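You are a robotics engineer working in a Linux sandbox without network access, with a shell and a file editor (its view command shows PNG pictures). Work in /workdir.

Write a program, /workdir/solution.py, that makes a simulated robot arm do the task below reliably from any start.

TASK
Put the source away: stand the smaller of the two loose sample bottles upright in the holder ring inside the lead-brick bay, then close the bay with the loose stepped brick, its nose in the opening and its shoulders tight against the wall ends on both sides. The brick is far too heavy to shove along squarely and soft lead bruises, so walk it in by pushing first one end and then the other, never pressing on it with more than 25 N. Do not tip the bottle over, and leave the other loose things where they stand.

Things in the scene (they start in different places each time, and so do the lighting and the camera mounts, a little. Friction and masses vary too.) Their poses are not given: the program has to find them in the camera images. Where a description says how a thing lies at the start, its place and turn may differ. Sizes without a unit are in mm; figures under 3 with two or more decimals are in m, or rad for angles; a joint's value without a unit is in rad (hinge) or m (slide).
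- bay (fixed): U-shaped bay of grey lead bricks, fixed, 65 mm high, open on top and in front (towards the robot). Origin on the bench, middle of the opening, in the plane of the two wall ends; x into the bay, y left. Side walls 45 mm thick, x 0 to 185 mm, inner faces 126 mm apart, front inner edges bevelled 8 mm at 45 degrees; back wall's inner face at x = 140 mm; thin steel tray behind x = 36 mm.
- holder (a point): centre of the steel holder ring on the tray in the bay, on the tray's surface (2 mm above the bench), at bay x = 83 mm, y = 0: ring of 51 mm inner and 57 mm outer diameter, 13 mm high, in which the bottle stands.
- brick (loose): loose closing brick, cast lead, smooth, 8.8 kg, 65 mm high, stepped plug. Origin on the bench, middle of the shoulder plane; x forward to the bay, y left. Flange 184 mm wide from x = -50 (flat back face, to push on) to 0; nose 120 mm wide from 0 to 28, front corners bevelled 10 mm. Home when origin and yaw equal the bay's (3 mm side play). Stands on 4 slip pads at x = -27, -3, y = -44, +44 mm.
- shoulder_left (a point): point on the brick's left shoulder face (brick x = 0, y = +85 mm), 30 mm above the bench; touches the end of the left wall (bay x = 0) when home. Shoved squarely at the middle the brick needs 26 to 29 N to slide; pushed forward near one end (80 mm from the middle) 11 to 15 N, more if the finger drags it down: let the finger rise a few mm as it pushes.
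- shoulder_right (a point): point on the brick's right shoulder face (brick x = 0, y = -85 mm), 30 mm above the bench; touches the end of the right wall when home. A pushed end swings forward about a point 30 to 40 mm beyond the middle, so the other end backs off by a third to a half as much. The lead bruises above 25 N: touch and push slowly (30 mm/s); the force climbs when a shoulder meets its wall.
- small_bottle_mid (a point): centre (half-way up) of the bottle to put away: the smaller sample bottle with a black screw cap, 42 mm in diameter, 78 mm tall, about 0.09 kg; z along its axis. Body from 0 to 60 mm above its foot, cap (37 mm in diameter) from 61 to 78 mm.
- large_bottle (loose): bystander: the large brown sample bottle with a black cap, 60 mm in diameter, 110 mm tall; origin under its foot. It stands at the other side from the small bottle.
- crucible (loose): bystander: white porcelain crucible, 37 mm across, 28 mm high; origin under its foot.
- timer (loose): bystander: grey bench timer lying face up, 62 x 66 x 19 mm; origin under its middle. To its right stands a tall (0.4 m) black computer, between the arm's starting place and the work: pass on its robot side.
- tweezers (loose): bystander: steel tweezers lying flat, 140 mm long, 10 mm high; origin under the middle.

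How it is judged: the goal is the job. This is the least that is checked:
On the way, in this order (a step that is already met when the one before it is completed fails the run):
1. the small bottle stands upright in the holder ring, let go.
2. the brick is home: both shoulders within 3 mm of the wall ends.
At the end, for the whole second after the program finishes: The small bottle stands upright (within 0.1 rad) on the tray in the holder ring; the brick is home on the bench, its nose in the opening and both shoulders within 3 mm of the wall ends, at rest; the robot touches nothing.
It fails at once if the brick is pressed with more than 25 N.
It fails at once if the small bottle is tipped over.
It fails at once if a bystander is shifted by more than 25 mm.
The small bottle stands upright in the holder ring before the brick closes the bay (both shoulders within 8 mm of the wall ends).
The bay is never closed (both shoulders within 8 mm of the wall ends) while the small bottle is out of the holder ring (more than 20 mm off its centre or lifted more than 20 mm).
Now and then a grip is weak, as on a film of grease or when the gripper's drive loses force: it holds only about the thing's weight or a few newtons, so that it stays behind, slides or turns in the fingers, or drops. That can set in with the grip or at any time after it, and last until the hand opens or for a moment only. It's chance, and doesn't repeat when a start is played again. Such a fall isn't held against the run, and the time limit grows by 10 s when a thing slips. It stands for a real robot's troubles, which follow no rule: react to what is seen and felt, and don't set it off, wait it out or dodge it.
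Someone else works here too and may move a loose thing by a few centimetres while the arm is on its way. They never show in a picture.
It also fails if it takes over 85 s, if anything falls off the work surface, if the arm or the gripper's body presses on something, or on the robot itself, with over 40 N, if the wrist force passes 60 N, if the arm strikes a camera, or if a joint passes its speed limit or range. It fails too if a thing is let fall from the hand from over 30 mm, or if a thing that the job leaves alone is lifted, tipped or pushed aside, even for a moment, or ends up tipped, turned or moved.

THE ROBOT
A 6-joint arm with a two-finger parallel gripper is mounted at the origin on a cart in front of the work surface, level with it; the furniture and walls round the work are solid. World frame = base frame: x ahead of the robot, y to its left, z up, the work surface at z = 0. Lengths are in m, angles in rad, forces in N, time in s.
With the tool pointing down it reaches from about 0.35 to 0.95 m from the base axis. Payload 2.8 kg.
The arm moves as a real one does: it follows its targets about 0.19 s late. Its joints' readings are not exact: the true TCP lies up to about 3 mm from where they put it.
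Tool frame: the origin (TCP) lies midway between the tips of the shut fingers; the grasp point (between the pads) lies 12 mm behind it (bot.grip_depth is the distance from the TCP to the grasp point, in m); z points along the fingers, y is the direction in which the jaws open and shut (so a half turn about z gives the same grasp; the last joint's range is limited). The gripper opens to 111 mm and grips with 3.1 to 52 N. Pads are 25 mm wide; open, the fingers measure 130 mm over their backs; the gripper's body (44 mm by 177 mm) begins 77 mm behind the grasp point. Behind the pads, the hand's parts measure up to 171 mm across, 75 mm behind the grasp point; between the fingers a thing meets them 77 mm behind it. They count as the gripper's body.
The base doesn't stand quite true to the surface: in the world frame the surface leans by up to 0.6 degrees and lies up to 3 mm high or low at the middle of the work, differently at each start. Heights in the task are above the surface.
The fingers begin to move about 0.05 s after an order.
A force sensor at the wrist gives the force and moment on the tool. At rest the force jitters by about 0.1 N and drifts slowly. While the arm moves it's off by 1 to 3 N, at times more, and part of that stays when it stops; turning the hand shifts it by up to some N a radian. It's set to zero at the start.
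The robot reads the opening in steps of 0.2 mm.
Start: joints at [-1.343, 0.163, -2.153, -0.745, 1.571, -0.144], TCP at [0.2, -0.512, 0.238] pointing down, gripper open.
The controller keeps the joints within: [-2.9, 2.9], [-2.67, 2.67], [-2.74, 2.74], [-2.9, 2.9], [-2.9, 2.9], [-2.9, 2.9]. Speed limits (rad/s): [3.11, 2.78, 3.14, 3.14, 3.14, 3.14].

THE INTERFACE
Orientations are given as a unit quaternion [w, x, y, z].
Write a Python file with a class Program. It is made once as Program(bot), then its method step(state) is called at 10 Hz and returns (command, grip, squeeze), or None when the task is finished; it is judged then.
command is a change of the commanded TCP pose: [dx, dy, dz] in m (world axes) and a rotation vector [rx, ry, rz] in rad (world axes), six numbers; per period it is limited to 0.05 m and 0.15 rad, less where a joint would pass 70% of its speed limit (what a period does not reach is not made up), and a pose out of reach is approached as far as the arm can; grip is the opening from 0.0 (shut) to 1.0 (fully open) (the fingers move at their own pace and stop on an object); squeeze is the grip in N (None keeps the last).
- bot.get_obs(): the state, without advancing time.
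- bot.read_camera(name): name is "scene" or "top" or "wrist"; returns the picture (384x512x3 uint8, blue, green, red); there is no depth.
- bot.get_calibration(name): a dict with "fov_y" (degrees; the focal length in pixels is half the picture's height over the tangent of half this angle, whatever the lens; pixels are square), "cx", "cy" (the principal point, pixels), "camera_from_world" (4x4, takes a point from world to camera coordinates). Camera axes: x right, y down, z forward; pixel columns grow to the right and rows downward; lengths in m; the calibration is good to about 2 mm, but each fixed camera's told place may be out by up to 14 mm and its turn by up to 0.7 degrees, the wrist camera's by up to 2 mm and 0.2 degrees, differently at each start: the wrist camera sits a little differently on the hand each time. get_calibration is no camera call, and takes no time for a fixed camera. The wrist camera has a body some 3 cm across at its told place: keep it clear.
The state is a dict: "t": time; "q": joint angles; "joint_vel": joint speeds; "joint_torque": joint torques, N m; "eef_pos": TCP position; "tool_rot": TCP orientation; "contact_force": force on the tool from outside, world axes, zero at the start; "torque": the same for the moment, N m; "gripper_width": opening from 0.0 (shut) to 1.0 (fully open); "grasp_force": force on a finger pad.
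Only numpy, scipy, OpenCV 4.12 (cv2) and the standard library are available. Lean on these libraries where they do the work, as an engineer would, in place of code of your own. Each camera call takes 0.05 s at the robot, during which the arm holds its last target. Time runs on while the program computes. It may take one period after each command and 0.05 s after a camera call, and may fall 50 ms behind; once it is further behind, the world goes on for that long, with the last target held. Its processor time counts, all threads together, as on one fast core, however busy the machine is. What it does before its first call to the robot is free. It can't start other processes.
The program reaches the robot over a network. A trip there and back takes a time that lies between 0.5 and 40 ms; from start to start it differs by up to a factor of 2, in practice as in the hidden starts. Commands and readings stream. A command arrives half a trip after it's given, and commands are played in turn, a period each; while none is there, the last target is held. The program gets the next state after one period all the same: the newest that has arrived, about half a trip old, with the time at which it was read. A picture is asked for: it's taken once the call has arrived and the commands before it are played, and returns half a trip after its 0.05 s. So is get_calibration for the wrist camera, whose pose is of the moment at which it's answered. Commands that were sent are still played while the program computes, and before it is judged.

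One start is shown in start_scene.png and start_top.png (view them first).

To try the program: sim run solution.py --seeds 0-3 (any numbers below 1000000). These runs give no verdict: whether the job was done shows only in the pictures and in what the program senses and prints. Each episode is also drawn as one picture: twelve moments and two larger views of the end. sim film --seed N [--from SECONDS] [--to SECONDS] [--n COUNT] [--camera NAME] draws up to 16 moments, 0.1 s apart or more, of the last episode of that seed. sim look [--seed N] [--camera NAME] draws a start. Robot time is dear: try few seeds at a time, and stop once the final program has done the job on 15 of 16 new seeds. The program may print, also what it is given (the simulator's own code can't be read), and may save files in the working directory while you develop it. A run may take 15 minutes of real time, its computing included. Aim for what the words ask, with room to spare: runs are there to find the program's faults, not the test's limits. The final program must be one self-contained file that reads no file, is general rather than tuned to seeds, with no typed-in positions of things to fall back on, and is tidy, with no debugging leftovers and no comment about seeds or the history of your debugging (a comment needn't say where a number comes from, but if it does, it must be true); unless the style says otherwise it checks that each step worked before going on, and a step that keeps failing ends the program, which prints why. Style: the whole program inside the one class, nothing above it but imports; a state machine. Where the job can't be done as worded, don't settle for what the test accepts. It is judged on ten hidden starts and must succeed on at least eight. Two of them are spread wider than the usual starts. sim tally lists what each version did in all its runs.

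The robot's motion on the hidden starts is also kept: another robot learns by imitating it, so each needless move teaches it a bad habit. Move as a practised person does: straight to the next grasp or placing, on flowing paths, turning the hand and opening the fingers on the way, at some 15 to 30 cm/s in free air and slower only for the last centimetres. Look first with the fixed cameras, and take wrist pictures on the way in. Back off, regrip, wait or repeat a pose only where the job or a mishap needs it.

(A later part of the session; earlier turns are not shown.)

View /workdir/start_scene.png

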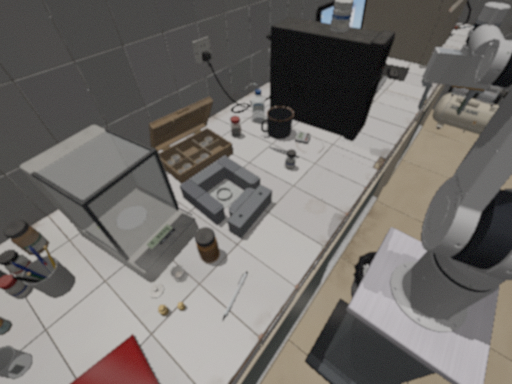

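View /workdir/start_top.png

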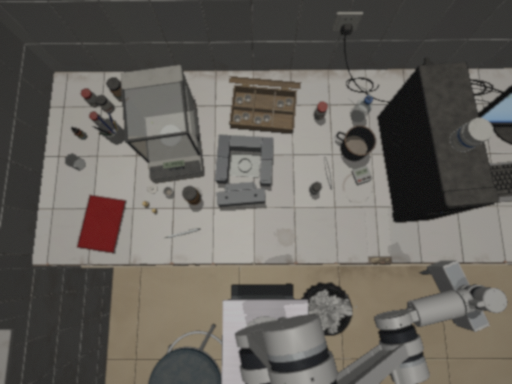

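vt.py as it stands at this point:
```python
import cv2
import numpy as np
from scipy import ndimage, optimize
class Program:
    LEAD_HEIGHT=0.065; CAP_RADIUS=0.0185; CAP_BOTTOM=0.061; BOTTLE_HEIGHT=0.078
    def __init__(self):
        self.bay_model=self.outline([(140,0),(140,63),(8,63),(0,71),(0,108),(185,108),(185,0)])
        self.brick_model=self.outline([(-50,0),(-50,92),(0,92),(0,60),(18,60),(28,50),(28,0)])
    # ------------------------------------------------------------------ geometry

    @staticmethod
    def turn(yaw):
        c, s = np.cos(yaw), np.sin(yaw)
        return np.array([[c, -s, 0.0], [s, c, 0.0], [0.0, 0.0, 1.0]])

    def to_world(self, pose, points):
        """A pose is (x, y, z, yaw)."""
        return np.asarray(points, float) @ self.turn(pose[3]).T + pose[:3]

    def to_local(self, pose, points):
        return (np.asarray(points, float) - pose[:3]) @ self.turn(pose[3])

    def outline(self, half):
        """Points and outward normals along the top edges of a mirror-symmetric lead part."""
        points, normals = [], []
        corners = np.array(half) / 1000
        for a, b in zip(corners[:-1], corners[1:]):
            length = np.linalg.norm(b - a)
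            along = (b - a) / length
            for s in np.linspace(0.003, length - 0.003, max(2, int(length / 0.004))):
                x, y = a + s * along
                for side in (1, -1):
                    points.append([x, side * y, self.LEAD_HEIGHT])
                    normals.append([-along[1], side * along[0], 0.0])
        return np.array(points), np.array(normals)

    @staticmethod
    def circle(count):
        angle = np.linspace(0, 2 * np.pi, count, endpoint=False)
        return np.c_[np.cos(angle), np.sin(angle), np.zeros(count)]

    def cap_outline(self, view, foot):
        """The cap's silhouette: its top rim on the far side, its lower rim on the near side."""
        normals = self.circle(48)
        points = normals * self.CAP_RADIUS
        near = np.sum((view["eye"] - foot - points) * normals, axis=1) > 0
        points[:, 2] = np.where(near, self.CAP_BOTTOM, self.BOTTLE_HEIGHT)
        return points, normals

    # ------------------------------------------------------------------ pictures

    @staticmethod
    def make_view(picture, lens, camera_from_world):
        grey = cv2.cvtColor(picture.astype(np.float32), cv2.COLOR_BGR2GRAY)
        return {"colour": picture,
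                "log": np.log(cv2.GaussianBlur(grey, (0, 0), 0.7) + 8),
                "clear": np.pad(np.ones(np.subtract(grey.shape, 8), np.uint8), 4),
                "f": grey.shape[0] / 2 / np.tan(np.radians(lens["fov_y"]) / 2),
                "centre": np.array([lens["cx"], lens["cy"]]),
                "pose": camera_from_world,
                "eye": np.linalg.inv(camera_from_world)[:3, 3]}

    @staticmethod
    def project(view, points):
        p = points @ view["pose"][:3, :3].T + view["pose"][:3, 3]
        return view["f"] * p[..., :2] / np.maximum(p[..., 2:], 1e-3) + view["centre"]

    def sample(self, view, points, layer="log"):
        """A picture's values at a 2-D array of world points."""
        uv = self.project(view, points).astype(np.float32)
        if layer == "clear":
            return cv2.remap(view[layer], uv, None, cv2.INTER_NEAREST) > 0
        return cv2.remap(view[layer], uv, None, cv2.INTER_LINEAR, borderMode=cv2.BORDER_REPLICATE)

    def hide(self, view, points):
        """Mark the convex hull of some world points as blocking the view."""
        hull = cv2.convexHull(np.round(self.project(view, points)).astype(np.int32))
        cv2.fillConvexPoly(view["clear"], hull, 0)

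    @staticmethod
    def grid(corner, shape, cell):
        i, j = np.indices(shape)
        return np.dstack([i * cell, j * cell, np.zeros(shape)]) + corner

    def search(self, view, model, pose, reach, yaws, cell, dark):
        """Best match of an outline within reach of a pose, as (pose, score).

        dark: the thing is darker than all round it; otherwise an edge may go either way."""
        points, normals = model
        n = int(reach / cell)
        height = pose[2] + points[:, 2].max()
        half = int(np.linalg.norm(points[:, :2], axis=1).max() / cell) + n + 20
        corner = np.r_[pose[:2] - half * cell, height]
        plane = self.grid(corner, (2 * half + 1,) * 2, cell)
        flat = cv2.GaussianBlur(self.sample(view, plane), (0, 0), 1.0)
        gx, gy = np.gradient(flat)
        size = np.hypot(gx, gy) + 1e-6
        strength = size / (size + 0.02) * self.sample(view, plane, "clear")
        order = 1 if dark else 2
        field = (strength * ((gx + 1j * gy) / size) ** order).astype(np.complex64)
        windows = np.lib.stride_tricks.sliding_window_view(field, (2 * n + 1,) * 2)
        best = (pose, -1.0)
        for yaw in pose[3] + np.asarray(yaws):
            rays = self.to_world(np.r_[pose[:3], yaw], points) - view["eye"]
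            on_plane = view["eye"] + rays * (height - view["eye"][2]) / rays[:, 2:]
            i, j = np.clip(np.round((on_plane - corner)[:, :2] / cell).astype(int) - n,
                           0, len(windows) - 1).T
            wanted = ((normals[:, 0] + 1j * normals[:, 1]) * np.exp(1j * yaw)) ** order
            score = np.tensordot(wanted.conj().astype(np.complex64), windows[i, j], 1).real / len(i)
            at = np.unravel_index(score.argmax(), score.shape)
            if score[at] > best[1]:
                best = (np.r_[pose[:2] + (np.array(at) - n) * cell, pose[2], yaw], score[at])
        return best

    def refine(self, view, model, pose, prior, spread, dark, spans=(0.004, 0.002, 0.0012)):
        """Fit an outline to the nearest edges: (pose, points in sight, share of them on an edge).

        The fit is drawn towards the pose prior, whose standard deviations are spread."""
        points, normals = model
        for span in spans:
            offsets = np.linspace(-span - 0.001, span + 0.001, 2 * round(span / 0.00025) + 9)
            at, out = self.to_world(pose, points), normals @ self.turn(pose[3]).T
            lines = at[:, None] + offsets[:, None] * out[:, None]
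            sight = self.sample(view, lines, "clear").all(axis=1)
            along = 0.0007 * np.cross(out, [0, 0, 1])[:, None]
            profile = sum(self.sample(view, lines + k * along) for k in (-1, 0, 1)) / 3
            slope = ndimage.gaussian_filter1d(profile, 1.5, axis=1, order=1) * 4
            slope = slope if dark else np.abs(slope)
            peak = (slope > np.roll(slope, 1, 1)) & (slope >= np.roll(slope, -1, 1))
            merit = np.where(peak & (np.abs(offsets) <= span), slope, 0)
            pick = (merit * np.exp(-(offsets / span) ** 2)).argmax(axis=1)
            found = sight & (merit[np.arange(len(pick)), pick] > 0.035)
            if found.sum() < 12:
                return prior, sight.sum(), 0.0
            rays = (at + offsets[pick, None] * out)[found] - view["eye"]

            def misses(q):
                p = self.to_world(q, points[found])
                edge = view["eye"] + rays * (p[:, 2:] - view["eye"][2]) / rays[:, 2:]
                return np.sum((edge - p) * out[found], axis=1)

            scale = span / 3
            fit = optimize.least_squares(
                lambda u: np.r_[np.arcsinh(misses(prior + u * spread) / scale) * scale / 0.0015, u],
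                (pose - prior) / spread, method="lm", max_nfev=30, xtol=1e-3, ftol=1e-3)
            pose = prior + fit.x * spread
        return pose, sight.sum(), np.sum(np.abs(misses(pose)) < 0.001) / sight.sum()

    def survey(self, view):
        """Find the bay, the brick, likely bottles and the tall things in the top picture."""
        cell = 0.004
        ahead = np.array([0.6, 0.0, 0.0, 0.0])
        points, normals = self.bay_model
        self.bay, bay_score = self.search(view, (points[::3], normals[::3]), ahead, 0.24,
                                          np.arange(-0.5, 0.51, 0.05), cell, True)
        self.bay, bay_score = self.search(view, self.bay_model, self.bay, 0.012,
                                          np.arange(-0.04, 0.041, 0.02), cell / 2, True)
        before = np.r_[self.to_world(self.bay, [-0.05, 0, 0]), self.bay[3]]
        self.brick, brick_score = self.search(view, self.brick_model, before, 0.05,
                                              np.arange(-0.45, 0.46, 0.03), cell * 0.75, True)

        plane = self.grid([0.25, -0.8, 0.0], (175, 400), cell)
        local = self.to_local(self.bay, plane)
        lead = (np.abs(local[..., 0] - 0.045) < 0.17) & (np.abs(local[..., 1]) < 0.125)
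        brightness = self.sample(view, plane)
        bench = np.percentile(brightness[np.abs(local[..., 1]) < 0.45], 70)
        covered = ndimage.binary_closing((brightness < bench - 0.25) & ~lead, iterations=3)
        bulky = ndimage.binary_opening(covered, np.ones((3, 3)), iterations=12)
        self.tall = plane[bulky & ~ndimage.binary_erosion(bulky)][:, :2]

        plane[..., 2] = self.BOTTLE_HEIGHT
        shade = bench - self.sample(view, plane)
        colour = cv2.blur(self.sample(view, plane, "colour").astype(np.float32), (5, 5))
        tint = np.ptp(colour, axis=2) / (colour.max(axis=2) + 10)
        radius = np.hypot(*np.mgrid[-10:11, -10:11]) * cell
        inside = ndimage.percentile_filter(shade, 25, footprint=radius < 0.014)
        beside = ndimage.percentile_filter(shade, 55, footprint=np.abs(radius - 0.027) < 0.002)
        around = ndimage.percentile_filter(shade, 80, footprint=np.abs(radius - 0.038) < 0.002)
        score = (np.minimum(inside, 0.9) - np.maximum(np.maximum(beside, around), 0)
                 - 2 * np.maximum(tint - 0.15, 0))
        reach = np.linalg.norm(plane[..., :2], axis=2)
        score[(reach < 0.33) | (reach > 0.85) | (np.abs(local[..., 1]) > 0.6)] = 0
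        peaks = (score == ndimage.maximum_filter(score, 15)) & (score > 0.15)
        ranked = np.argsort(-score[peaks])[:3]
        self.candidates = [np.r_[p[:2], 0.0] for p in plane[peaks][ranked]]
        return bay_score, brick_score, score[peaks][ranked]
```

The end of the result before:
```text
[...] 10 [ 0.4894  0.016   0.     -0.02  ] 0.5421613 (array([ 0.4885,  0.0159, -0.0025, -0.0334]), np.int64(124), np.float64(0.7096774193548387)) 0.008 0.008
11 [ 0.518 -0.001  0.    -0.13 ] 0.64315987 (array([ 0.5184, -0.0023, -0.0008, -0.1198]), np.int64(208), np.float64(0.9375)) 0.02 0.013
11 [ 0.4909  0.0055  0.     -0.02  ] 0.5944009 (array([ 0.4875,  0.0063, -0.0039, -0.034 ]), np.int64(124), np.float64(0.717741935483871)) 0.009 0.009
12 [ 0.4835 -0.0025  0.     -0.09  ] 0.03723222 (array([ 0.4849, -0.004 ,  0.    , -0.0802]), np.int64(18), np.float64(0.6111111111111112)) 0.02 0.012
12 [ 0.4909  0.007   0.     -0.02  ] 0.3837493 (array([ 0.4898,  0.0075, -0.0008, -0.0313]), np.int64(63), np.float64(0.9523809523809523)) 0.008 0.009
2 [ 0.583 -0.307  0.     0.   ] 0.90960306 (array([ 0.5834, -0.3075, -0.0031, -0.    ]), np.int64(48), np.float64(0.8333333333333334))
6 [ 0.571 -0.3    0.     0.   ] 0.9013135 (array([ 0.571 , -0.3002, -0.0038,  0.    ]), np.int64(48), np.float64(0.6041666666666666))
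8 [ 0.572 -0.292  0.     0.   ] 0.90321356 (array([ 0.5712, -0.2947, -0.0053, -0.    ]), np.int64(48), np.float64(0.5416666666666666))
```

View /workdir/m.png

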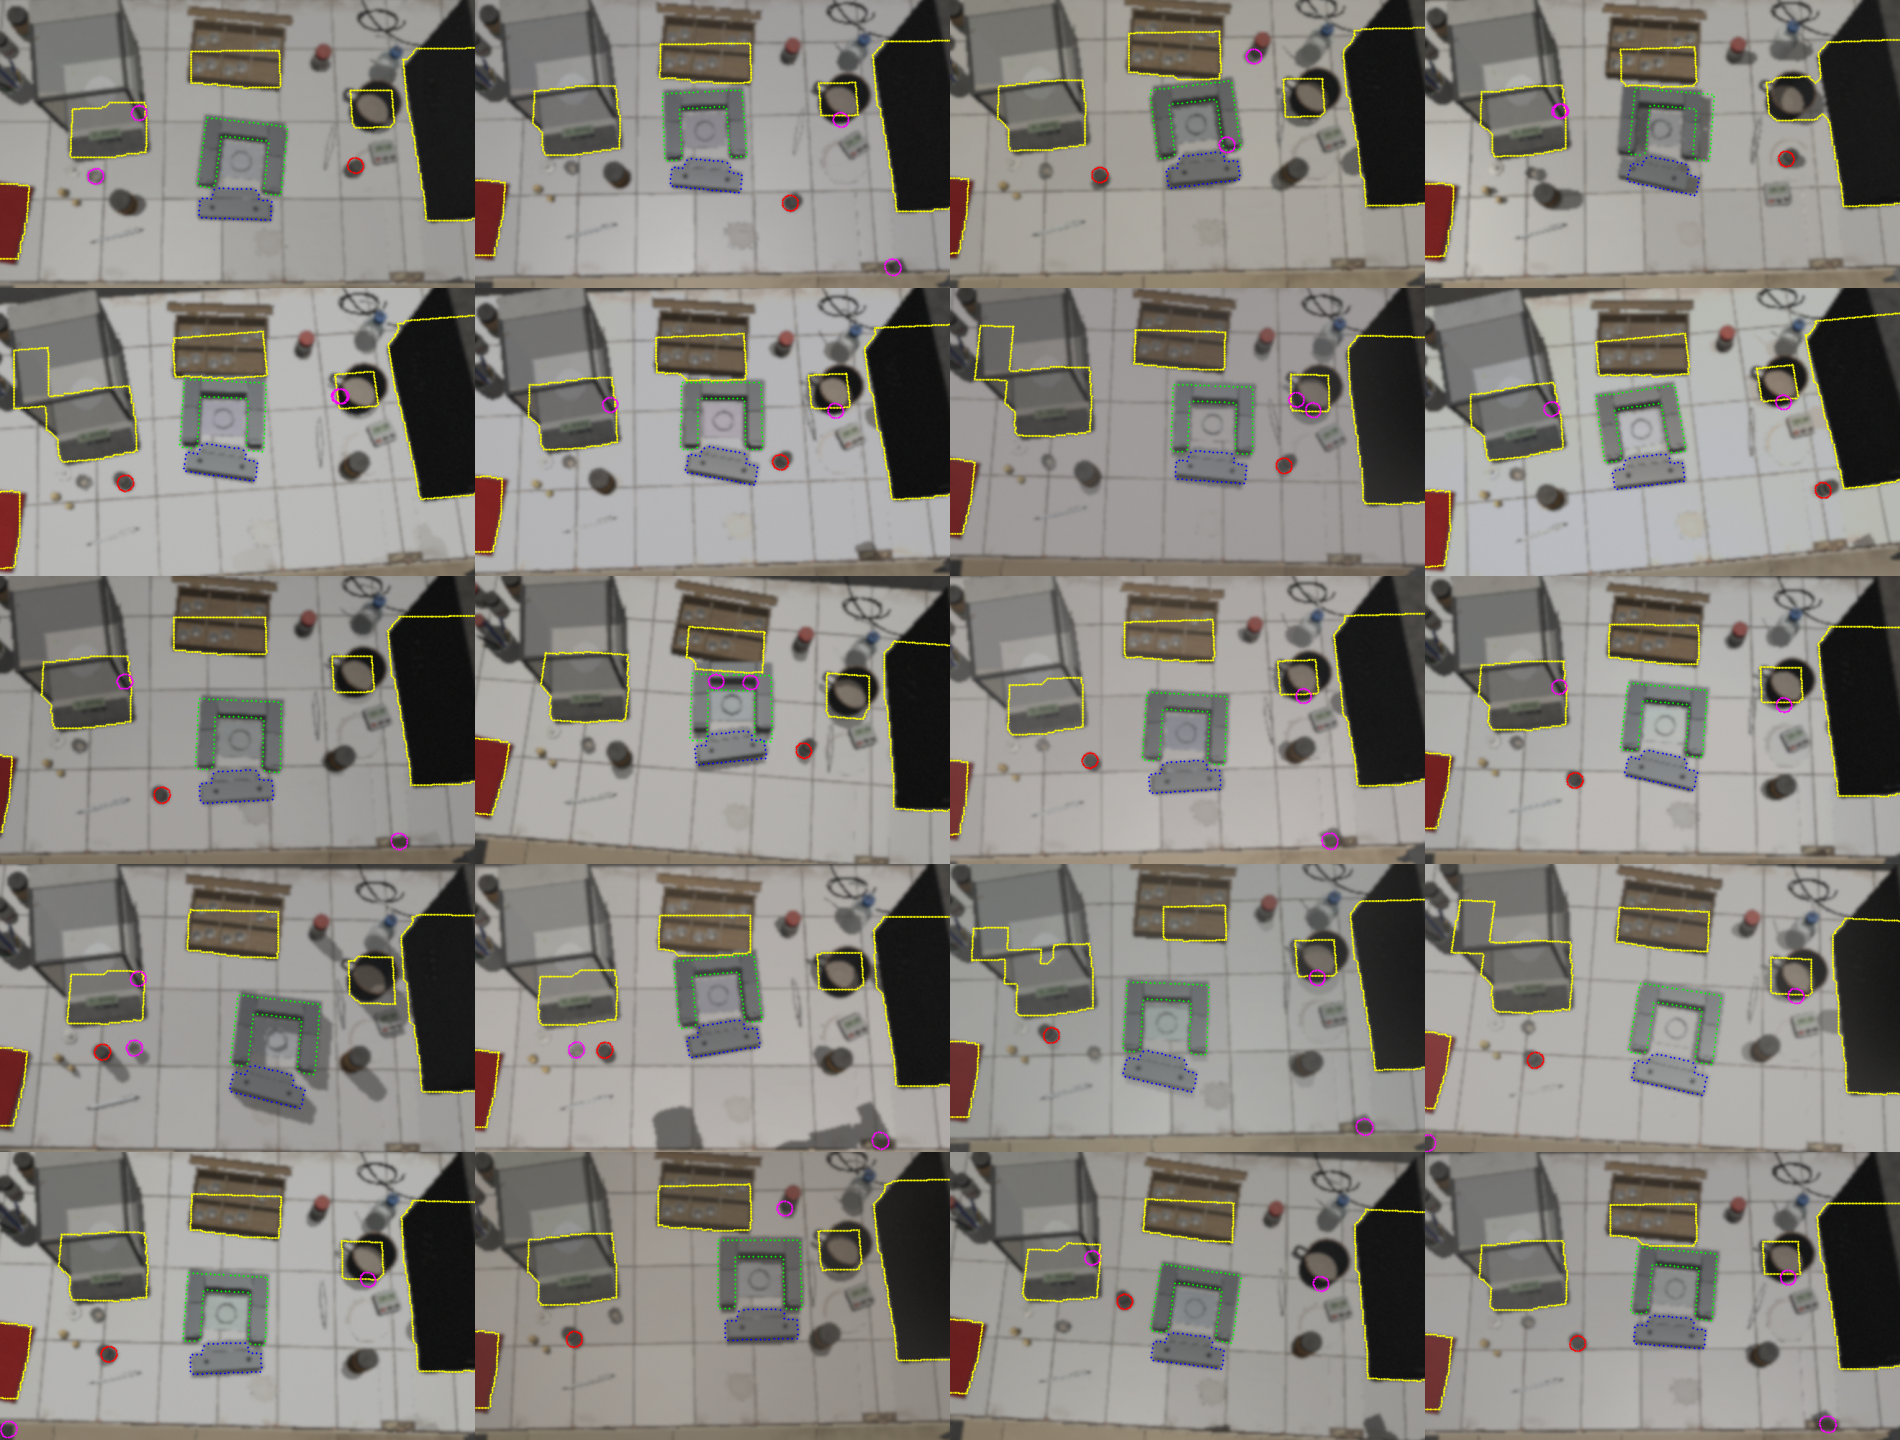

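```bash
cd /workdir; cat > solution.py <<'E'
import cv2
import numpy as np
from scipy import ndimage, optimize
from scipy.spatial import KDTree
from scipy.spatial.transform import Rotation


class Program:
    """Stand the small bottle in the holder ring, then walk the closing brick home.

    A state machine: step() runs the method held in self.state, which moves the commanded
    pose on by one period or enters the next state. Poses, of the hand as of things, are
    (x, y, z, yaw). The hand always points down; at yaw 0 its camera is on the far side.
    """

    PERIOD = 0.1
    PICTURE_TIME = 0.05

    # The things.
    LEAD_HEIGHT = 0.065
    BAY_HALF_MM = [(140, 0), (140, 63), (8, 63), (0, 71), (0, 108), (185, 108), (185, 0)]
    BRICK_HALF_MM = [(-50, 0), (-50, 92), (0, 92), (0, 60), (18, 60), (28, 50), (28, 0)]
    BRICK_BACK = -0.050
    BRICK_END = 0.092
    HOLDER = (0.083, 0.0, 0.002)
    BOTTLE_HEIGHT = 0.078
    BOTTLE_RADIUS = 0.021
    CAP_BOTTOM = 0.061
    CAP_RADIUS = 0.0185

    # The hand.
    FULL_OPENING = 0.111
    GRASP_OPENING = 0.072
    RELEASE_OPENING = 0.062
    SQUEEZE = 25.0
    GRASP_HEIGHT = 0.034
    FINGER_FRONT = 0.011
    FINGER_SIDE = 0.007

    # Motion. A turn of one radian counts as 0.22 m of path.
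    METRIC = np.array([1.0, 1.0, 1.0, 0.22])
    FAST = 0.28
    ACCELERATION = 0.6

    # Pushing.
    PUSH_Y = 0.076
    PUSH_HEIGHT = 0.024
    PIVOT = (-0.015, 0.036)
    STEERING = 0.010
    PUSH_SPEED = 0.028
    CREEP_SPEED = 0.004
    PUSH_LIMIT = 19.0

    def __init__(self, bot):
        self.bot = bot
        self.bay_model = self.outline(self.BAY_HALF_MM)
        self.brick_model = self.outline(self.BRICK_HALF_MM)
        self.obs = bot.get_obs()
        self.wrist_lens = bot.get_calibration("wrist")
        self.camera_from_tool = self.wrist_lens["camera_from_world"] @ self.tool_frame(self.obs)
        self.command = self.hand()
        self.sent_position = self.command[:3].copy()
        self.sent_rotation = Rotation.from_matrix(self.tool_frame(self.obs)[:3, :3])
        self.opening = self.FULL_OPENING
        self.speed = 0.0
        self.held = None
        self.bay_seen = False
        self.looked_at = -1.0
        self.tries = {}
        self.enter(self.survey)

    def step(self, state):
        self.obs = state
        while self.state is not None:
            running, starting, self.starting = self.state, self.starting, False
            running(starting)
            if not self.starting:
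                break
        if self.state is None:
            return None
        rotation = Rotation.from_euler("xz", [np.pi, self.command[3]])
        change = np.r_[self.command[:3] - self.sent_position,
                       (rotation * self.sent_rotation.inv()).as_rotvec()]
        self.sent_position, self.sent_rotation = self.command[:3].copy(), rotation
        return change, self.opening / self.FULL_OPENING, self.SQUEEZE

    def enter(self, state):
        self.state, self.starting, self.entered = state, True, self.obs["t"]

    def elapsed(self):
        return self.obs["t"] - self.entered

    def give_up(self, why):
        print("Giving up:", why)
        self.enter(None)

    def retry(self, state, why, limit=3):
        self.tries[why] = self.tries.get(why, 0) + 1
        if self.tries[why] > limit:
            return self.give_up(why)
        print(f"{self.obs['t']:.1f} s: {why}; trying again")
        self.enter(state)

    # ------------------------------------------------------------------ states: the bottle

    def survey(self, starting):
        """Find everything roughly with the top camera."""
        view = self.look("top")
        if not self.find_lead(view):
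            return self.retry(self.survey, "the bay and the brick are not to be seen")
        self.find_bottles(view)
        self.enter(self.choose_bottle)

    def choose_bottle(self, starting):
        if not self.candidates:
            return self.give_up("the small bottle is not to be found")
        self.bottle = self.candidates.pop(0)
        self.enter(self.reach)

    def reach(self, starting):
        """Fly to the bottle and down round it, correcting the aim with wrist pictures."""
        if starting:
            self.sightings = 0
            self.opening = self.GRASP_OPENING
            self.plan_reach()
        hand = self.hand()
        if (hand[2] > self.BOTTLE_HEIGHT + 0.012 and self.picture_due(0.35)
                and self.in_view(self.bottle[:3] + [0, 0, self.BOTTLE_HEIGHT], 50)):
            seen = self.find_cap(self.look(), self.bottle, 0.06)
            if seen is not None:
                if np.linalg.norm((seen - self.bottle)[:2]) > 0.015:
                    self.grasp_yaw = self.best_grasp_yaw(seen, self.grasp_yaw)
                self.bottle = seen
                self.sightings += 1
        goal = np.r_[self.bottle[:3] + [0, 0, self.GRASP_HEIGHT], self.grasp_yaw]
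        floor = None if self.sightings and self.aimed(goal, 0.006) else self.BOTTLE_HEIGHT + 0.035
        arrived = self.follow(goal, floor)
        if arrived and self.settled(0.003):
            self.enter(self.grasp)
        elif self.waited > 1.5 and not self.sightings:
            self.retry(self.choose_bottle, "no small bottle under the hand")

    def grasp(self, starting):
        """Close the fingers, check the width, and note where the bottle sits in the hand."""
        self.opening = 0.0
        if self.obs["grasp_force"] > 0.5 * self.SQUEEZE or self.elapsed() > 1.0:
            if abs(self.width() - 2 * self.BOTTLE_RADIUS) > 0.004:
                return self.retry(self.back_off, "the fingers missed the bottle")
            self.held = self.to_local(self.hand(), self.bottle[:3]) * [1, 0, 1]
            self.held_as_gripped = self.held.copy()
            self.enter(self.carry)

    def back_off(self, starting):
        """Let go, rise clear, and look for the bottle afresh."""
        if starting:
            self.held = None
            self.opening = self.GRASP_OPENING
            self.plan([(np.r_[self.command[:2], 0.14, self.command[3]], 0.2, 0)])
        if self.width() > self.GRASP_OPENING - 0.01 and self.follow():
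            self.enter(self.reach)

    def carry(self, starting):
        """Lift the bottle over the wall and lower it to just above the ring."""
        over = self.LEAD_HEIGHT + 0.022 + self.GRASP_HEIGHT
        if starting:
            goal = self.hand_at_holder(0.020)
            lift = np.r_[self.command[:2], self.bottle[2] + over + 0.004, self.command[3]]
            above = np.r_[goal[:2], lift[2], goal[3]]
            self.plan([(lift, 0.2, 0.03), (above, self.FAST, 0.03), (goal, 0.12, 0)])
            self.force_zero = self.obs["contact_force"]
        if self.width() < 2 * self.CAP_RADIUS - 0.004:
            return self.retry(self.back_off, "the bottle slipped out")
        hand = self.hand()
        near = np.linalg.norm((hand - self.hand_at_holder(0))[:2]) < 0.08
        if hand[2] > 0.075 and self.picture_due(0.4) and (near or self.looked_at < self.entered):
            view = self.look()
            self.find_held_bottle(view)
            if near:
                self.hide_bottle(view, self.to_world(view["hand"], self.held))
                self.track_bay(view)
        goal = self.hand_at_holder(0.020)
        floor = None if self.bay_seen and self.aimed(goal, 0.008) else over - 0.005
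        if self.follow(goal, floor):
            self.enter(self.set_down)
        elif self.waited > 2.0 and not self.bay_seen:
            self.give_up("the wrist camera cannot make out the bay")

    def set_down(self, starting):
        """Lower the bottle into the ring until the tray is felt."""
        height = self.hand()[2] - self.hand_at_holder(0)[2]
        if starting:
            self.force_zero = self.obs["contact_force"]
        pressed = self.force()[2] > 4.0
        if pressed and height > 0.008:
            return self.retry(self.carry, "the bottle came down on the ring")
        if pressed or height < -0.006:
            return self.enter(self.release)
        left = self.command[2] - self.hand_at_holder(0)[2]
        self.command[2] -= np.clip(3 * left, 0.012, 0.04) * self.PERIOD

    def release(self, starting):
        if starting:
            self.command[2] = self.hand()[2]
            self.opening = self.RELEASE_OPENING
            self.bottle = np.r_[self.to_world(self.hand(), self.held), 0]
            self.held = None
        if self.width() > self.RELEASE_OPENING - 0.008:
            self.enter(self.withdraw)
        elif self.elapsed() > 2.0:
            self.give_up("the fingers do not open")

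    def withdraw(self, starting):
        """Rise out of the bay and swing down behind the brick, checking bottle and brick."""
        over = self.bay[2] + self.BOTTLE_HEIGHT + 0.028
        if starting:
            self.bottle_checked = self.brick_seen = False
            self.side = self.trailing_side()
            self.pushes = 0
            goal = self.stand_off(0.02)
            lift = np.r_[self.command[:2], over, self.command[3]]
            self.plan([(lift, 0.2, 0.022), (np.r_[goal[:2], over, goal[3]], self.FAST, 0.03), (goal, 0.15, 0)])
        hand = self.hand()
        holder = self.to_world(self.bay, self.HOLDER)
        if not self.bottle_checked and hand[2] > 0.07:
            view = self.look()
            seen = self.find_cap(view, np.r_[holder, 0], 0.04)
            if seen is None or np.linalg.norm(seen[:2] - holder[:2]) > 0.008:
                return self.give_up("the bottle is not in the ring")
            self.bottle_checked = True
        behind = self.to_local(self.bay, hand[:3])[0]
        if behind < 0.04:
            self.opening = 0.0
        if behind < -0.01 and hand[2] > 0.08 and self.picture_due(0.4):
            view = self.look()
            self.hide_bottle(view, holder)
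            self.track_bay(view)
            self.brick_seen |= self.track_brick(view, 0.012 if self.brick_seen else 0.045)
        goal = self.stand_off(0.02)
        floor = None if self.brick_seen and self.aimed(goal, 0.006) else over - 0.012
        if self.follow(goal, floor):
            self.enter(self.push)
        elif self.waited > 2.0 and not self.brick_seen:
            self.give_up("the wrist camera cannot make out the brick")

    # ------------------------------------------------------------------ states: the brick

    def push(self, starting):
        """Push one end forward until its shoulder meets the wall."""
        if starting:
            view = self.look()
            self.track_brick(view, 0.006)
            self.track_bay(view)
            self.force_zero = self.obs["contact_force"]
            self.plan_push()
        self.along += (self.PUSH_SPEED if self.along < self.stroke - 0.004 else self.CREEP_SPEED) * self.PERIOD
        self.command = np.array([np.interp(self.along, self.push_lengths, c) for c in self.push_path.T])
        if np.linalg.norm(self.force()[:2]) > self.PUSH_LIMIT or self.along > self.stroke + 0.012:
            self.command = self.hand()
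            self.command[3] = self.bay[3]
            self.enter(self.assess)

    def assess(self, starting):
        done = self.to_local(self.push_path[0], self.hand()[:3])[0]
        ahead = self.to_local(self.push_path[0], self.push_path[:, :3])[:, 0]
        self.brick = np.array([np.interp(done, ahead, c) for c in self.push_poses.T])
        view = self.look()
        self.track_brick(view, 0.010)
        self.track_bay(view)
        self.pushes += 1
        if max(self.gaps(self.brick)) < 0.001 or self.pushes > 8:
            return self.enter(self.leave)
        self.side = -self.side
        self.enter(self.change_ends)

    def change_ends(self, starting):
        if starting:
            back = self.to_world(self.brick, [-0.018, 0, 0]) - self.brick[:3]
            self.plan([(self.command + np.r_[back, 0], 0.15, 0.02), (self.stand_off(0.018), self.FAST, 0.02),
                       (self.stand_off(0.006), 0.1, 0)])
        if self.follow():
            self.enter(self.push)

    def leave(self, starting):
        if starting:
            self.plan([(np.r_[self.to_world(self.command, [-0.03, 0, 0.015]), self.command[3]], 0.15, 0)])
        if self.follow():
            self.enter(None)

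    # ------------------------------------------------------------------ planning the pushes

    def gaps(self, brick):
        """How far the left and right outer shoulder corners are from the plane of the wall ends."""
        corners = self.to_world(brick, [[0, self.BRICK_END, 0], [0, -self.BRICK_END, 0]])
        return -self.to_local(self.bay, corners)[:, 0]

    def trailing_side(self):
        left, right = self.gaps(self.brick)
        return 1 if left > right else -1

    def finger_at(self, brick, distance=0.0):
        """The hand's pose with the shut fingers at a distance behind the end to be pushed."""
        skew = brick[3] - self.bay[3]
        depth = self.FINGER_FRONT * np.cos(skew) + self.FINGER_SIDE * abs(np.sin(skew))
        point = [self.BRICK_BACK - depth - distance, self.side * self.PUSH_Y, 0.0]
        return np.r_[self.to_world(brick, point)[:2], self.bay[2] + self.PUSH_HEIGHT, self.bay[3]]

    def stand_off(self, distance):
        return self.finger_at(self.brick, distance)

    def swing(self, pivot_x, angle):
        """The brick's pose after the pushed end has swung forward by an angle."""
        pivot = np.array([pivot_x, -self.side * self.PIVOT[1], 0.0])
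        yaw = self.brick[3] - self.side * angle
        return np.r_[self.to_world(self.brick, pivot) - self.turn(yaw) @ pivot, yaw]

    def plan_push(self):
        end = (1 - self.side) // 2
        angle = optimize.brentq(lambda a: self.gaps(self.swing(self.PIVOT[0], a))[end], -0.3, 1.0)
        angle = max(angle, 0.002)
        middle = self.to_world(self.swing(self.PIVOT[0], angle), [self.PIVOT[0], 0, 0])
        aside = self.to_local(self.bay, middle)[1]
        pivot_x = self.PIVOT[0] + np.clip(-self.side * aside / angle, -self.STEERING, self.STEERING)
        angle = max(optimize.brentq(lambda a: self.gaps(self.swing(pivot_x, a))[end], -0.3, 1.0), 0.002)
        poses = [self.swing(pivot_x, a) for a in np.r_[np.linspace(0, angle, 12), angle + 0.15]]
        path = np.array([self.command] + [self.finger_at(pose) for pose in poses])
        self.push_lengths = np.r_[0, np.cumsum(np.linalg.norm(np.diff(path[:, :2], axis=0), axis=1))]
        path[1:, 2] += np.minimum(0.3 * (self.push_lengths[1:] - self.push_lengths[1]), 0.004)
        self.push_path, self.push_poses = path, np.array([self.brick] + poses)
        self.stroke = self.push_lengths[-2]
        self.along = 0.0

    # ------------------------------------------------------------------ planning the grasp

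    def hand_at_holder(self, height):
        """The hand's pose with the held bottle's foot at a height over the ring's centre."""
        foot = self.to_world(self.bay, self.HOLDER) + [0, 0, height]
        return np.r_[foot - self.turn(self.bay[3]) @ self.held, self.bay[3]]

    def clearance(self, tree, poses, discs):
        """Least distance from obstacle points to discs (x, y, radius) carried by the hand."""
        discs = np.array(discs)
        centres = ((poses[:, :1] + 1j * poses[:, 1:2])
                   + np.exp(1j * poses[:, 3:]) * (discs[:, 0] + 1j * discs[:, 1]))
        distances = tree.query(np.dstack([centres.real, centres.imag]), distance_upper_bound=0.15)[0]
        return np.min(distances - discs[:, 2])

    def crowding(self, poses):
        """Cost of bringing the hand's body, wrist or camera near a tall thing."""
        body = [(0, 0, 0.05), (0, 0.068, 0.03), (0, -0.068, 0.03), (0.075, 0, 0.025)]
        return 30 * max(0.0, 0.045 - self.clearance(self.tall, poses, body))

    def grasp_costs(self, bottle, yaws):
        lead = np.vstack([self.to_world(self.bay, self.bay_model[0]),
                          self.to_world(self.brick, self.brick_model[0])])
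        lead = KDTree(lead[:, :2])
        fingers = [(0, side * (self.GRASP_OPENING / 2 + 0.003), 0.015) for side in (1, -1)]
        poses = [np.array([[*bottle[:3], yaw]]) for yaw in yaws]
        return np.array([self.crowding(p) + 30 * max(0.0, 0.02 - self.clearance(lead, p, fingers))
                         for p in poses])

    def grasp_yaws(self, bottle):
        return np.arctan2(bottle[1], bottle[0]) + np.linspace(-2.6, 2.6, 41)

    def best_grasp_yaw(self, bottle, present):
        yaws = np.r_[present, self.grasp_yaws(bottle)]
        return yaws[np.argmin(self.grasp_costs(bottle, yaws) + 0.3 * np.abs(yaws - present))]

    def plan_reach(self):
        """Choose the grasp's yaw and the shortest sweep that keeps clear of the tall things."""
        yaws = self.grasp_yaws(self.bottle)
        turning = 0.05 * np.abs(yaws - self.command[3]) + 0.1 * np.abs(yaws - self.bay[3])
        self.grasp_yaw = yaws[np.argmin(self.grasp_costs(self.bottle, yaws) + turning)]
        goal = np.r_[self.bottle[:3] + [0, 0, self.GRASP_HEIGHT], self.grasp_yaw]
        above = np.r_[goal[:2], 0.15, goal[3]]
        length = np.linalg.norm((above - self.command)[:2])
        options = []
        for bow in np.linspace(-0.3, 0.3, 9) * length:
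            for turned in (0.5, 0.75, 1.0):
                via = (self.command + above) / 2
                via[:2] *= 1 + bow / np.linalg.norm(via[:2])
                via[3] = self.command[3] + turned * (goal[3] - self.command[3])
                route = [(via, self.FAST, 1.0), (above, self.FAST, 0.045), (goal, 0.13, 0)]
                poses = self.round_off(route)[0]
                cramped = max(0.0, 0.42 - np.linalg.norm(poses[:, :2], axis=1).min())
                travel = np.linalg.norm(np.diff(poses * self.METRIC, axis=0), axis=1).sum()
                options.append((travel + self.crowding(poses[::2]) + 3 * cramped, route))
        self.plan(min(options, key=lambda option: option[0])[1])

    # ------------------------------------------------------------------ motion

    def round_off(self, route):
        """Poses and speed limits along a route of (pose, speed up to it, corner radius)."""
        corners = np.array([self.command] + [pose for pose, _, _ in route])
        legs = np.diff(corners, axis=0)
        lengths = np.linalg.norm(legs * self.METRIC, axis=1) + 1e-9
        u = np.linspace(0, 1, 13)[1:, None]
        poses, limits = [corners[:1]], [[route[0][1]]]
        for k, (corner, speed, radius) in enumerate(route):
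            start = poses[-1][-1]
            room = np.linalg.norm((corner - start) * self.METRIC)
            cut = min(radius, 0.98 * room, 0.7 * lengths[k + 1]) if radius else 0.0
            entry = corner - legs[k] / lengths[k] * cut
            poses.append(start + u * (entry - start))
            limits.append([speed] * len(u))
            if radius:
                exit_ = corner + legs[k + 1] / lengths[k + 1] * cut
                poses.append((1 - u) ** 2 * entry + 2 * u * (1 - u) * corner + u ** 2 * exit_)
                bend = np.linalg.norm((legs[k + 1] / lengths[k + 1] - legs[k] / lengths[k]) * self.METRIC)
                cornering = np.sqrt(2 * self.ACCELERATION * cut / (bend + 1e-6))
                limits.append([min(max(speed, route[k + 1][1]), max(cornering, 0.02))] * len(u))
        return np.vstack(poses), np.concatenate(limits)

    def plan(self, route):
        self.path, self.limits = self.round_off(route)
        steps = np.linalg.norm(np.diff(self.path * self.METRIC, axis=0), axis=1)
        self.lengths = np.r_[0, np.cumsum(steps + 1e-9)]
        self.progress = self.speed = self.waited = 0.0
        self.shift = np.zeros(4)

    def aimed(self, goal, tolerance):
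        return np.linalg.norm((goal - self.path[-1] - self.shift) * self.METRIC) < tolerance

    def follow(self, goal=None, floor=None):
        """Advance along the planned path, bending it to end at goal; True once at its end.

        With a floor, the final descent waits above that height."""
        stop = self.lengths[-1]
        if floor is not None:
            high = self.path[:, 2] + self.shift[2] >= floor
            stop = max(self.progress, self.lengths[high][-1] if high.any() else 0.0)
        ahead = (self.lengths > self.progress) & (self.lengths <= stop)
        limits, distances = np.r_[self.limits[ahead], 0], np.r_[self.lengths[ahead], stop] - self.progress
        change = self.ACCELERATION * self.PERIOD
        braking = np.sqrt((limits + change / 2) ** 2 + 2 * self.ACCELERATION * distances) - change / 2
        self.speed = min(self.speed + change, braking.min(), max(limits[0], 0.02), distances[-1] / self.PERIOD)
        self.progress += self.speed * self.PERIOD
        self.waited += self.PERIOD * (self.speed < 1e-3)
        if goal is not None:
            error = goal - self.path[-1] - self.shift
            size = np.linalg.norm(error * self.METRIC) + 1e-9
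            self.shift += error / size * min(size, 0.001 + 0.4 * size, 0.014)
        self.command = np.array([np.interp(self.progress, self.lengths, c) for c in self.path.T]) + self.shift
        return self.speed < 1e-3 and self.progress > self.lengths[-1] - 1e-4

    # ------------------------------------------------------------------ senses

    @staticmethod
    def tool_frame(obs):
        frame = np.eye(4)
        frame[:3, :3] = Rotation.from_quat(obs["tool_rot"], scalar_first=True).as_matrix()
        frame[:3, 3] = obs["eef_pos"]
        return frame

    @staticmethod
    def pose_of(frame):
        return np.r_[frame[:3, 3], np.arctan2(frame[1, 0], frame[0, 0])]

    def hand(self):
        return self.pose_of(self.tool_frame(self.obs))

    def width(self):
        return self.obs["gripper_width"] * self.FULL_OPENING

    def force(self):
        return self.obs["contact_force"] - self.force_zero

    def settled(self, tolerance):
        return np.linalg.norm(self.obs["eef_pos"] - self.command[:3]) < tolerance

    def picture_due(self, interval):
        return self.obs["t"] - self.looked_at > interval

    def in_view(self, point, margin):
        """Whether a point is in the part of the wrist picture that the hand leaves free."""
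        pose = self.camera_from_tool @ np.linalg.inv(self.tool_frame(self.obs))
        u, v = self.project(self.camera(self.wrist_lens, pose), point)
        return margin < u < 512 - margin and 0.6 * margin < v < 300

    def look(self, name="wrist"):
        before = self.bot.get_obs()
        picture = self.bot.read_camera(name)
        self.obs = after = self.bot.get_obs()
        self.looked_at = after["t"]
        if name != "wrist":
            lens = self.bot.get_calibration(name)
            return self.make_view(picture, lens, lens["camera_from_world"])
        late = np.clip(1 - self.PICTURE_TIME / max(after["t"] - before["t"], 1e-3), 0, 1)
        tool = self.tool_frame(before) * (1 - late) + self.tool_frame(after) * late
        view = self.make_view(picture, self.wrist_lens, self.camera_from_tool @ np.linalg.inv(tool))
        view["hand"] = self.pose_of(tool)
        view["clear"][330:] = 0
        for side in (1, -1):
            inner = self.width() / 2 - 0.003
            finger = [(x, side * (inner + y), z) for z, front, thick in ((0.002, 0.014, 0.014), (-0.08, 0.018, 0.026))
                      for x in (front, -front) for y in (0, thick)]
            knuckle = [(x, side * y, -0.07) for x in (0.018, -0.018) for y in (inner, 0.09)]
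            for part in (finger, knuckle):
                self.hide(view, np.array(part) @ tool[:3, :3].T + tool[:3, 3])
        return view

    # ------------------------------------------------------------------ finding things

    def find_lead(self, view):
        """Find the bay and the brick in the top picture."""
        points, normals = self.bay_model
        ahead = np.array([0.6, 0.0, 0.0, 0.0])
        self.bay, _ = self.search(view, (points[::3], normals[::3]), ahead, 0.24,
                                  np.arange(-0.5, 0.51, 0.05), 0.004, True)
        self.bay, bay_score = self.search(view, self.silhouette(view, self.bay_model, self.bay, 0.0), self.bay,
                                          0.03, np.arange(-0.06, 0.061, 0.02), 0.003, True)
        before = np.r_[self.to_world(self.bay, [-0.05, 0, 0]), self.bay[3]]
        self.brick, brick_score = self.search(view, self.silhouette(view, self.brick_model, before, 0.0), before,
                                              0.05, np.arange(-0.45, 0.46, 0.03), 0.003, True)
        return min(bay_score, brick_score) > 0.25

    def find_bottles(self, view):
        """Map the bulky things in the top picture and rank the cap-sized dark spots."""
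        cell = 0.004
        plane = self.grid([0.25, -0.8, 0.0], (175, 400), cell)
        x, y, _ = np.moveaxis(self.to_local(self.bay, plane), 2, 0)
        lead = (np.abs(x - 0.045) < 0.17) & (np.abs(y) < 0.125)
        brightness = self.sample(view, plane)
        bench = np.percentile(brightness[np.abs(y) < 0.45], 70)
        covered = ndimage.binary_closing((brightness < bench - 0.25) & ~lead, iterations=3)
        bulky = ndimage.binary_opening(covered, np.ones((3, 3)), iterations=12)
        self.tall = KDTree(plane[bulky & ~ndimage.binary_erosion(bulky)][:, :2])

        plane[..., 2] = self.BOTTLE_HEIGHT
        shade = bench - self.sample(view, plane)
        colour = cv2.blur(self.sample(view, plane, "colour").astype(np.float32), (5, 5))
        tint = np.ptp(colour, axis=2) / (colour.max(axis=2) + 10)
        radius = np.hypot(*np.mgrid[-10:11, -10:11]) * cell
        inside = ndimage.percentile_filter(shade, 25, footprint=radius < 0.014)
        beside = ndimage.percentile_filter(shade, 55, footprint=np.abs(radius - 0.027) < 0.002)
        around = ndimage.percentile_filter(shade, 80, footprint=np.abs(radius - 0.038) < 0.002)
        score = (np.minimum(inside, 0.9) - np.maximum(np.maximum(beside, around), 0)
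                 - 2 * np.maximum(tint - 0.15, 0))
        score[lead | (plane[..., 0] < 0.34) | (x > 0.2) | (np.abs(y) > 0.6)] = 0
        score[ndimage.binary_dilation(bulky, iterations=5)] *= 0.6
        score = cv2.GaussianBlur(score, (0, 0), 0.8)
        peaks = (score == ndimage.maximum_filter(score, 15)) & (score > 0.15)
        self.candidates = [np.r_[p[:2], 0.0, 0.0] for p in plane[peaks][np.argsort(-score[peaks])[:3]]]

    def cap_outline(self, view, bottle):
        normals = self.circle(48)
        rim = normals * self.CAP_RADIUS + [0, 0, self.BOTTLE_HEIGHT]
        return self.silhouette(view, (rim, normals), bottle, self.CAP_BOTTOM)

    def find_cap(self, view, guess, reach):
        """The pose of the upright small bottle near a guess, or None."""
        bottle, score = self.search(view, self.cap_outline(view, guess), guess, reach, [0], 0.001, True)
        if score < 0.5:
            return None
        spread = np.array([0.005, 0.005, 0.002, 1e-4])
        return self.refine(view, self.cap_outline(view, bottle), bottle, bottle, spread, True, (0.002, 0.0012))[0]

    def find_held_bottle(self, view):
        """Update where the bottle sits in the hand."""
        guess = np.r_[self.to_world(view["hand"], self.held), 0]
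        spread = np.array([0.002, 0.002, 0.002, 1e-4])
        bottle, _, share = self.refine(view, self.cap_outline(view, guess), guess, guess, spread, True)
        if share > 0.5:
            self.held = self.to_local(view["hand"], bottle[:3])

    def hide_bottle(self, view, foot):
        rim = foot + self.circle(12) * (self.BOTTLE_RADIUS + 0.004)
        self.hide(view, np.vstack([rim, rim + [0, 0, self.BOTTLE_HEIGHT]]))

    def apart(self, model, pose, other_model, other_pose):
        """The part of an outline that is not so near another as to be confused with it."""
        others = KDTree(self.to_world(other_pose, other_model[0])[:, :2])
        keep = others.query(self.to_world(pose, model[0])[:, :2])[0] > 0.005
        return model[0][keep], model[1][keep]

    def track_bay(self, view):
        pose, spread = self.bay, np.array([0.002, 0.002, 0.002, 0.006])
        model = self.bay_model
        if self.bay_seen:
            model = self.apart(model, pose, self.brick_model, self.brick)
        else:
            pose, _ = self.search(view, model, pose, 0.045, np.arange(-0.06, 0.061, 0.02), 0.0015, False)
            spread = np.array([0.01, 0.01, 0.004, 0.05])
        pose, sighted, share = self.refine(view, model, pose, pose, spread, False)
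        if share > 0.6 and sighted > (20 if self.bay_seen else 90):
            if not self.bay_seen:
                self.brick = np.r_[self.to_world(pose, self.to_local(self.bay, self.brick[:3])),
                                   self.brick[3] + pose[3] - self.bay[3]]
            self.bay, self.bay_seen = pose, True

    def track_brick(self, view, reach):
        guess = np.r_[self.brick[:2], self.bay[2], self.brick[3]]
        pose, _ = self.search(view, self.brick_model, guess, reach, np.linspace(-4, 4, 9) * reach,
                              0.001 if reach < 0.02 else 0.0015, False)
        model = self.apart(self.brick_model, pose, self.bay_model, self.bay)
        pose, sighted, share = self.refine(view, model, pose, pose, np.array([0.005, 0.005, 0.001, 0.05]), False)
        if share < 0.6 or sighted < 25:
            return False
        self.brick = pose
        return True

E
python3 - <<'E'
v=open('vis.txt').read()
v=v[:v.index("    def survey(")].rstrip()+"\n"
a=v.index("    def cap_outline"); b=v.index("    @staticmethod\n    def project")
v=v[:a]+'''    def silhouette(self, view, model, pose, bottom):
        """An upright part's outline against its background: sides that face the camera end at bottom."""
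        points, normals = model[0].copy(), model[1]
        facing = np.sum((self.to_local(pose, view["eye"]) - points) * normals, axis=1) > 0
        points[facing, 2] = bottom
        return points, normals

    # ------------------------------------------------------------------ pictures

    @staticmethod
    def camera(lens, camera_from_world):
        return {"f": 192 / np.tan(np.radians(lens["fov_y"]) / 2),
                "centre": np.array([lens["cx"], lens["cy"]]),
                "pose": camera_from_world,
                "eye": np.linalg.inv(camera_from_world)[:3, 3]}

    def make_view(self, picture, lens, camera_from_world):
        """A camera with its picture, the picture's log brightness, and a mask of its usable pixels."""
        grey = cv2.cvtColor(picture.astype(np.float32), cv2.COLOR_BGR2GRAY)
        return {**self.camera(lens, camera_from_world),
                "colour": picture,
                "log": np.log(cv2.GaussianBlur(grey, (0, 0), 0.7) + 8),
                "clear": np.pad(np.ones(np.subtract(grey.shape, 8), np.uint8), 4)}

'''+v[b:]
open('solution.py','a').write(v)
E
cat > dbg.txt <<'E'


Base = Program
import pickle, time, os, traceback
class Program(Base):
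    def __init__(s, bot):
        s.L=[]; s.V=[]; s.ev=[]
        super().__init__(bot)
        s.tag='%d'%(s.wrist_lens['cx']*1e4%1e5)
        print('tag',s.tag)
    def look(s,name='wrist'):
        v=super().look(name)
        s.V.append(dict(t=s.obs['t'],state=s.state.__name__,name=name,obs=s.obs,fits=[],**{k:v[k] for k in v if k!='log'}))
        return v
    def refine(s,view,model,pose,*a,**k):
        r=super().refine(view,model,pose,*a,**k)
        s.V[-1]['fits'].append((model,pose,r)); return r
    def enter(s,state):
        e=(round(s.obs['t'],2),state.__name__ if state else None)
        if e[1] in('change_ends','leave'): e+=((s.gaps(s.brick)*1e3).round(1).tolist(),round(1e3*float(s.to_local(s.bay,s.to_world(s.brick,[-.015,0,0]))[1]),1))
        s.ev.append(e); super().enter(state)
    def step(s,st):
        try: r=super().step(st)
        except Exception:
            print(traceback.format_exc()); r=None
        s.L.append(dict(st,state=s.state.__name__ if s.state else None,cmd=s.command.copy(),**{k:np.copy(getattr(s,k)) for k in('along','stroke','force_zero','bay','brick','bottle','held','side','front') if getattr(s,k,None) is not None}))
        if r is None or (st['t']>0 and len(s.L)%10==0):
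            pickle.dump((s.L,s.ev),open(f'/workdir/d/L{s.tag}.pkl','wb'))
        if len(s.V)>getattr(s,'nv',0):
            with open(f'/workdir/d/V{s.tag}.pkl','ab' if getattr(s,'nv',0) else 'wb') as f:
                for v in s.V[getattr(s,'nv',0):]: pickle.dump(v,f)
            s.nv=len(s.V)
        if r is None: print(' '.join(str(e).replace("'",'') for e in s.ev))
        return r
E
cat > show.py <<'E'
import pickle,sys,cv2,numpy as np
from solution import Program
np.set_printoptions(precision=1,suppress=True,linewidth=200)
p=Program.__new__(Program)
def views(tag):
    V=[];f=open(f'd/V{tag}.pkl','rb')
    try:
        while 1: V.append(pickle.load(f))
    except EOFError: return V
def log(tag): return pickle.load(open(f'd/L{tag}.pkl','rb'))[0]
if __name__=='__main__':
    tag=sys.argv[1]; t0,t1=float(sys.argv[3]),float(sys.argv[4])
    if sys.argv[2]=='v':
        o=[]
        for v in views(tag):
            if not t0<=v['t']<=t1: continue
            im=(255*(v['colour']/255.)**0.65).astype('u1'); im[cv2.Canny(v['clear']*255,1,1)>0]=(0,200,200)
            for m,q0,(q,n,sh) in v['fits']:
                print(round(v['t'],2),v['state'],len(m[0]),q0*1e3,q*1e3,n,round(sh,2))
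                for u in p.project(v,p.to_world(q,m[0])): cv2.circle(im,tuple(int(round(x)) for x in u),1,(0,0,255) if sh<.6 else (0,255,0),-1)
            cv2.putText(im,f"{v['t']:.1f} {v['state']}",(5,375),0,.7,(255,255,255),2); o.append(im)
        o=o[:20]; o+=[o[0]*0]*(-len(o)%4)
        cv2.imwrite('m.png',np.vstack([np.hstack(o[i:i+4]) for i in range(0,len(o),4)]))
    else:
        for l in log(tag):
            if t0<=l['t']<=t1: print('%.2f'%l['t'],l['state'],l['cmd']*1e3,l['eef_pos']*1e3,'F',l['contact_force'],'w%.1f g%.1f'%(l['gripper_width']*111,l['grasp_force']),*(['%.1f/%.1f'%(l['along']*1e3,l['stroke']*1e3),(l['torque']*100)] if l['state']=='push' else []))
E
cat solution.py dbg.txt > dev.py; sim run dev.py --seeds 0
```

```text
seed 0: ran (34.14 s, 0.47 s of it while the program computed)
  peaks (forces smoothed over 0.04 s; joint_speed as a share of its limit): {'wrist_N': 26.28, 'joint_speed': 0.28}
  printed:
    tag 48667
    (0.0, survey) (0.08, choose_bottle) (0.08, reach) (3.36, grasp) (3.76, carry) (6.53, set_down) (7.43, release) (7.73, withdraw) (9.94, push) (13.11, assess) (13.18, change_ends, [0.3, 36.1], 1.7) (14.28, push) (17.35, assess) (17.43, change_ends, [20.6, 0.1], 1.5) (18.52, push) (21.29, assess) (21.36, change_ends, [-0.1, 10.2], -0.1) (22.46, push) (25.43, assess) (25.5, change_ends, [3.2, -1.7], 2.1) (26.6, push) (29.18, assess) (29.24, change_ends, [-0.4, 1.2], -0.5) (30.42, push) (32.36, assess) (32.42, leave, [0.7, -0.9], 1.8) (32.83, None)
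seed 0 drawn, picture: /workdir/pics/film_22_0.png
1 run
```

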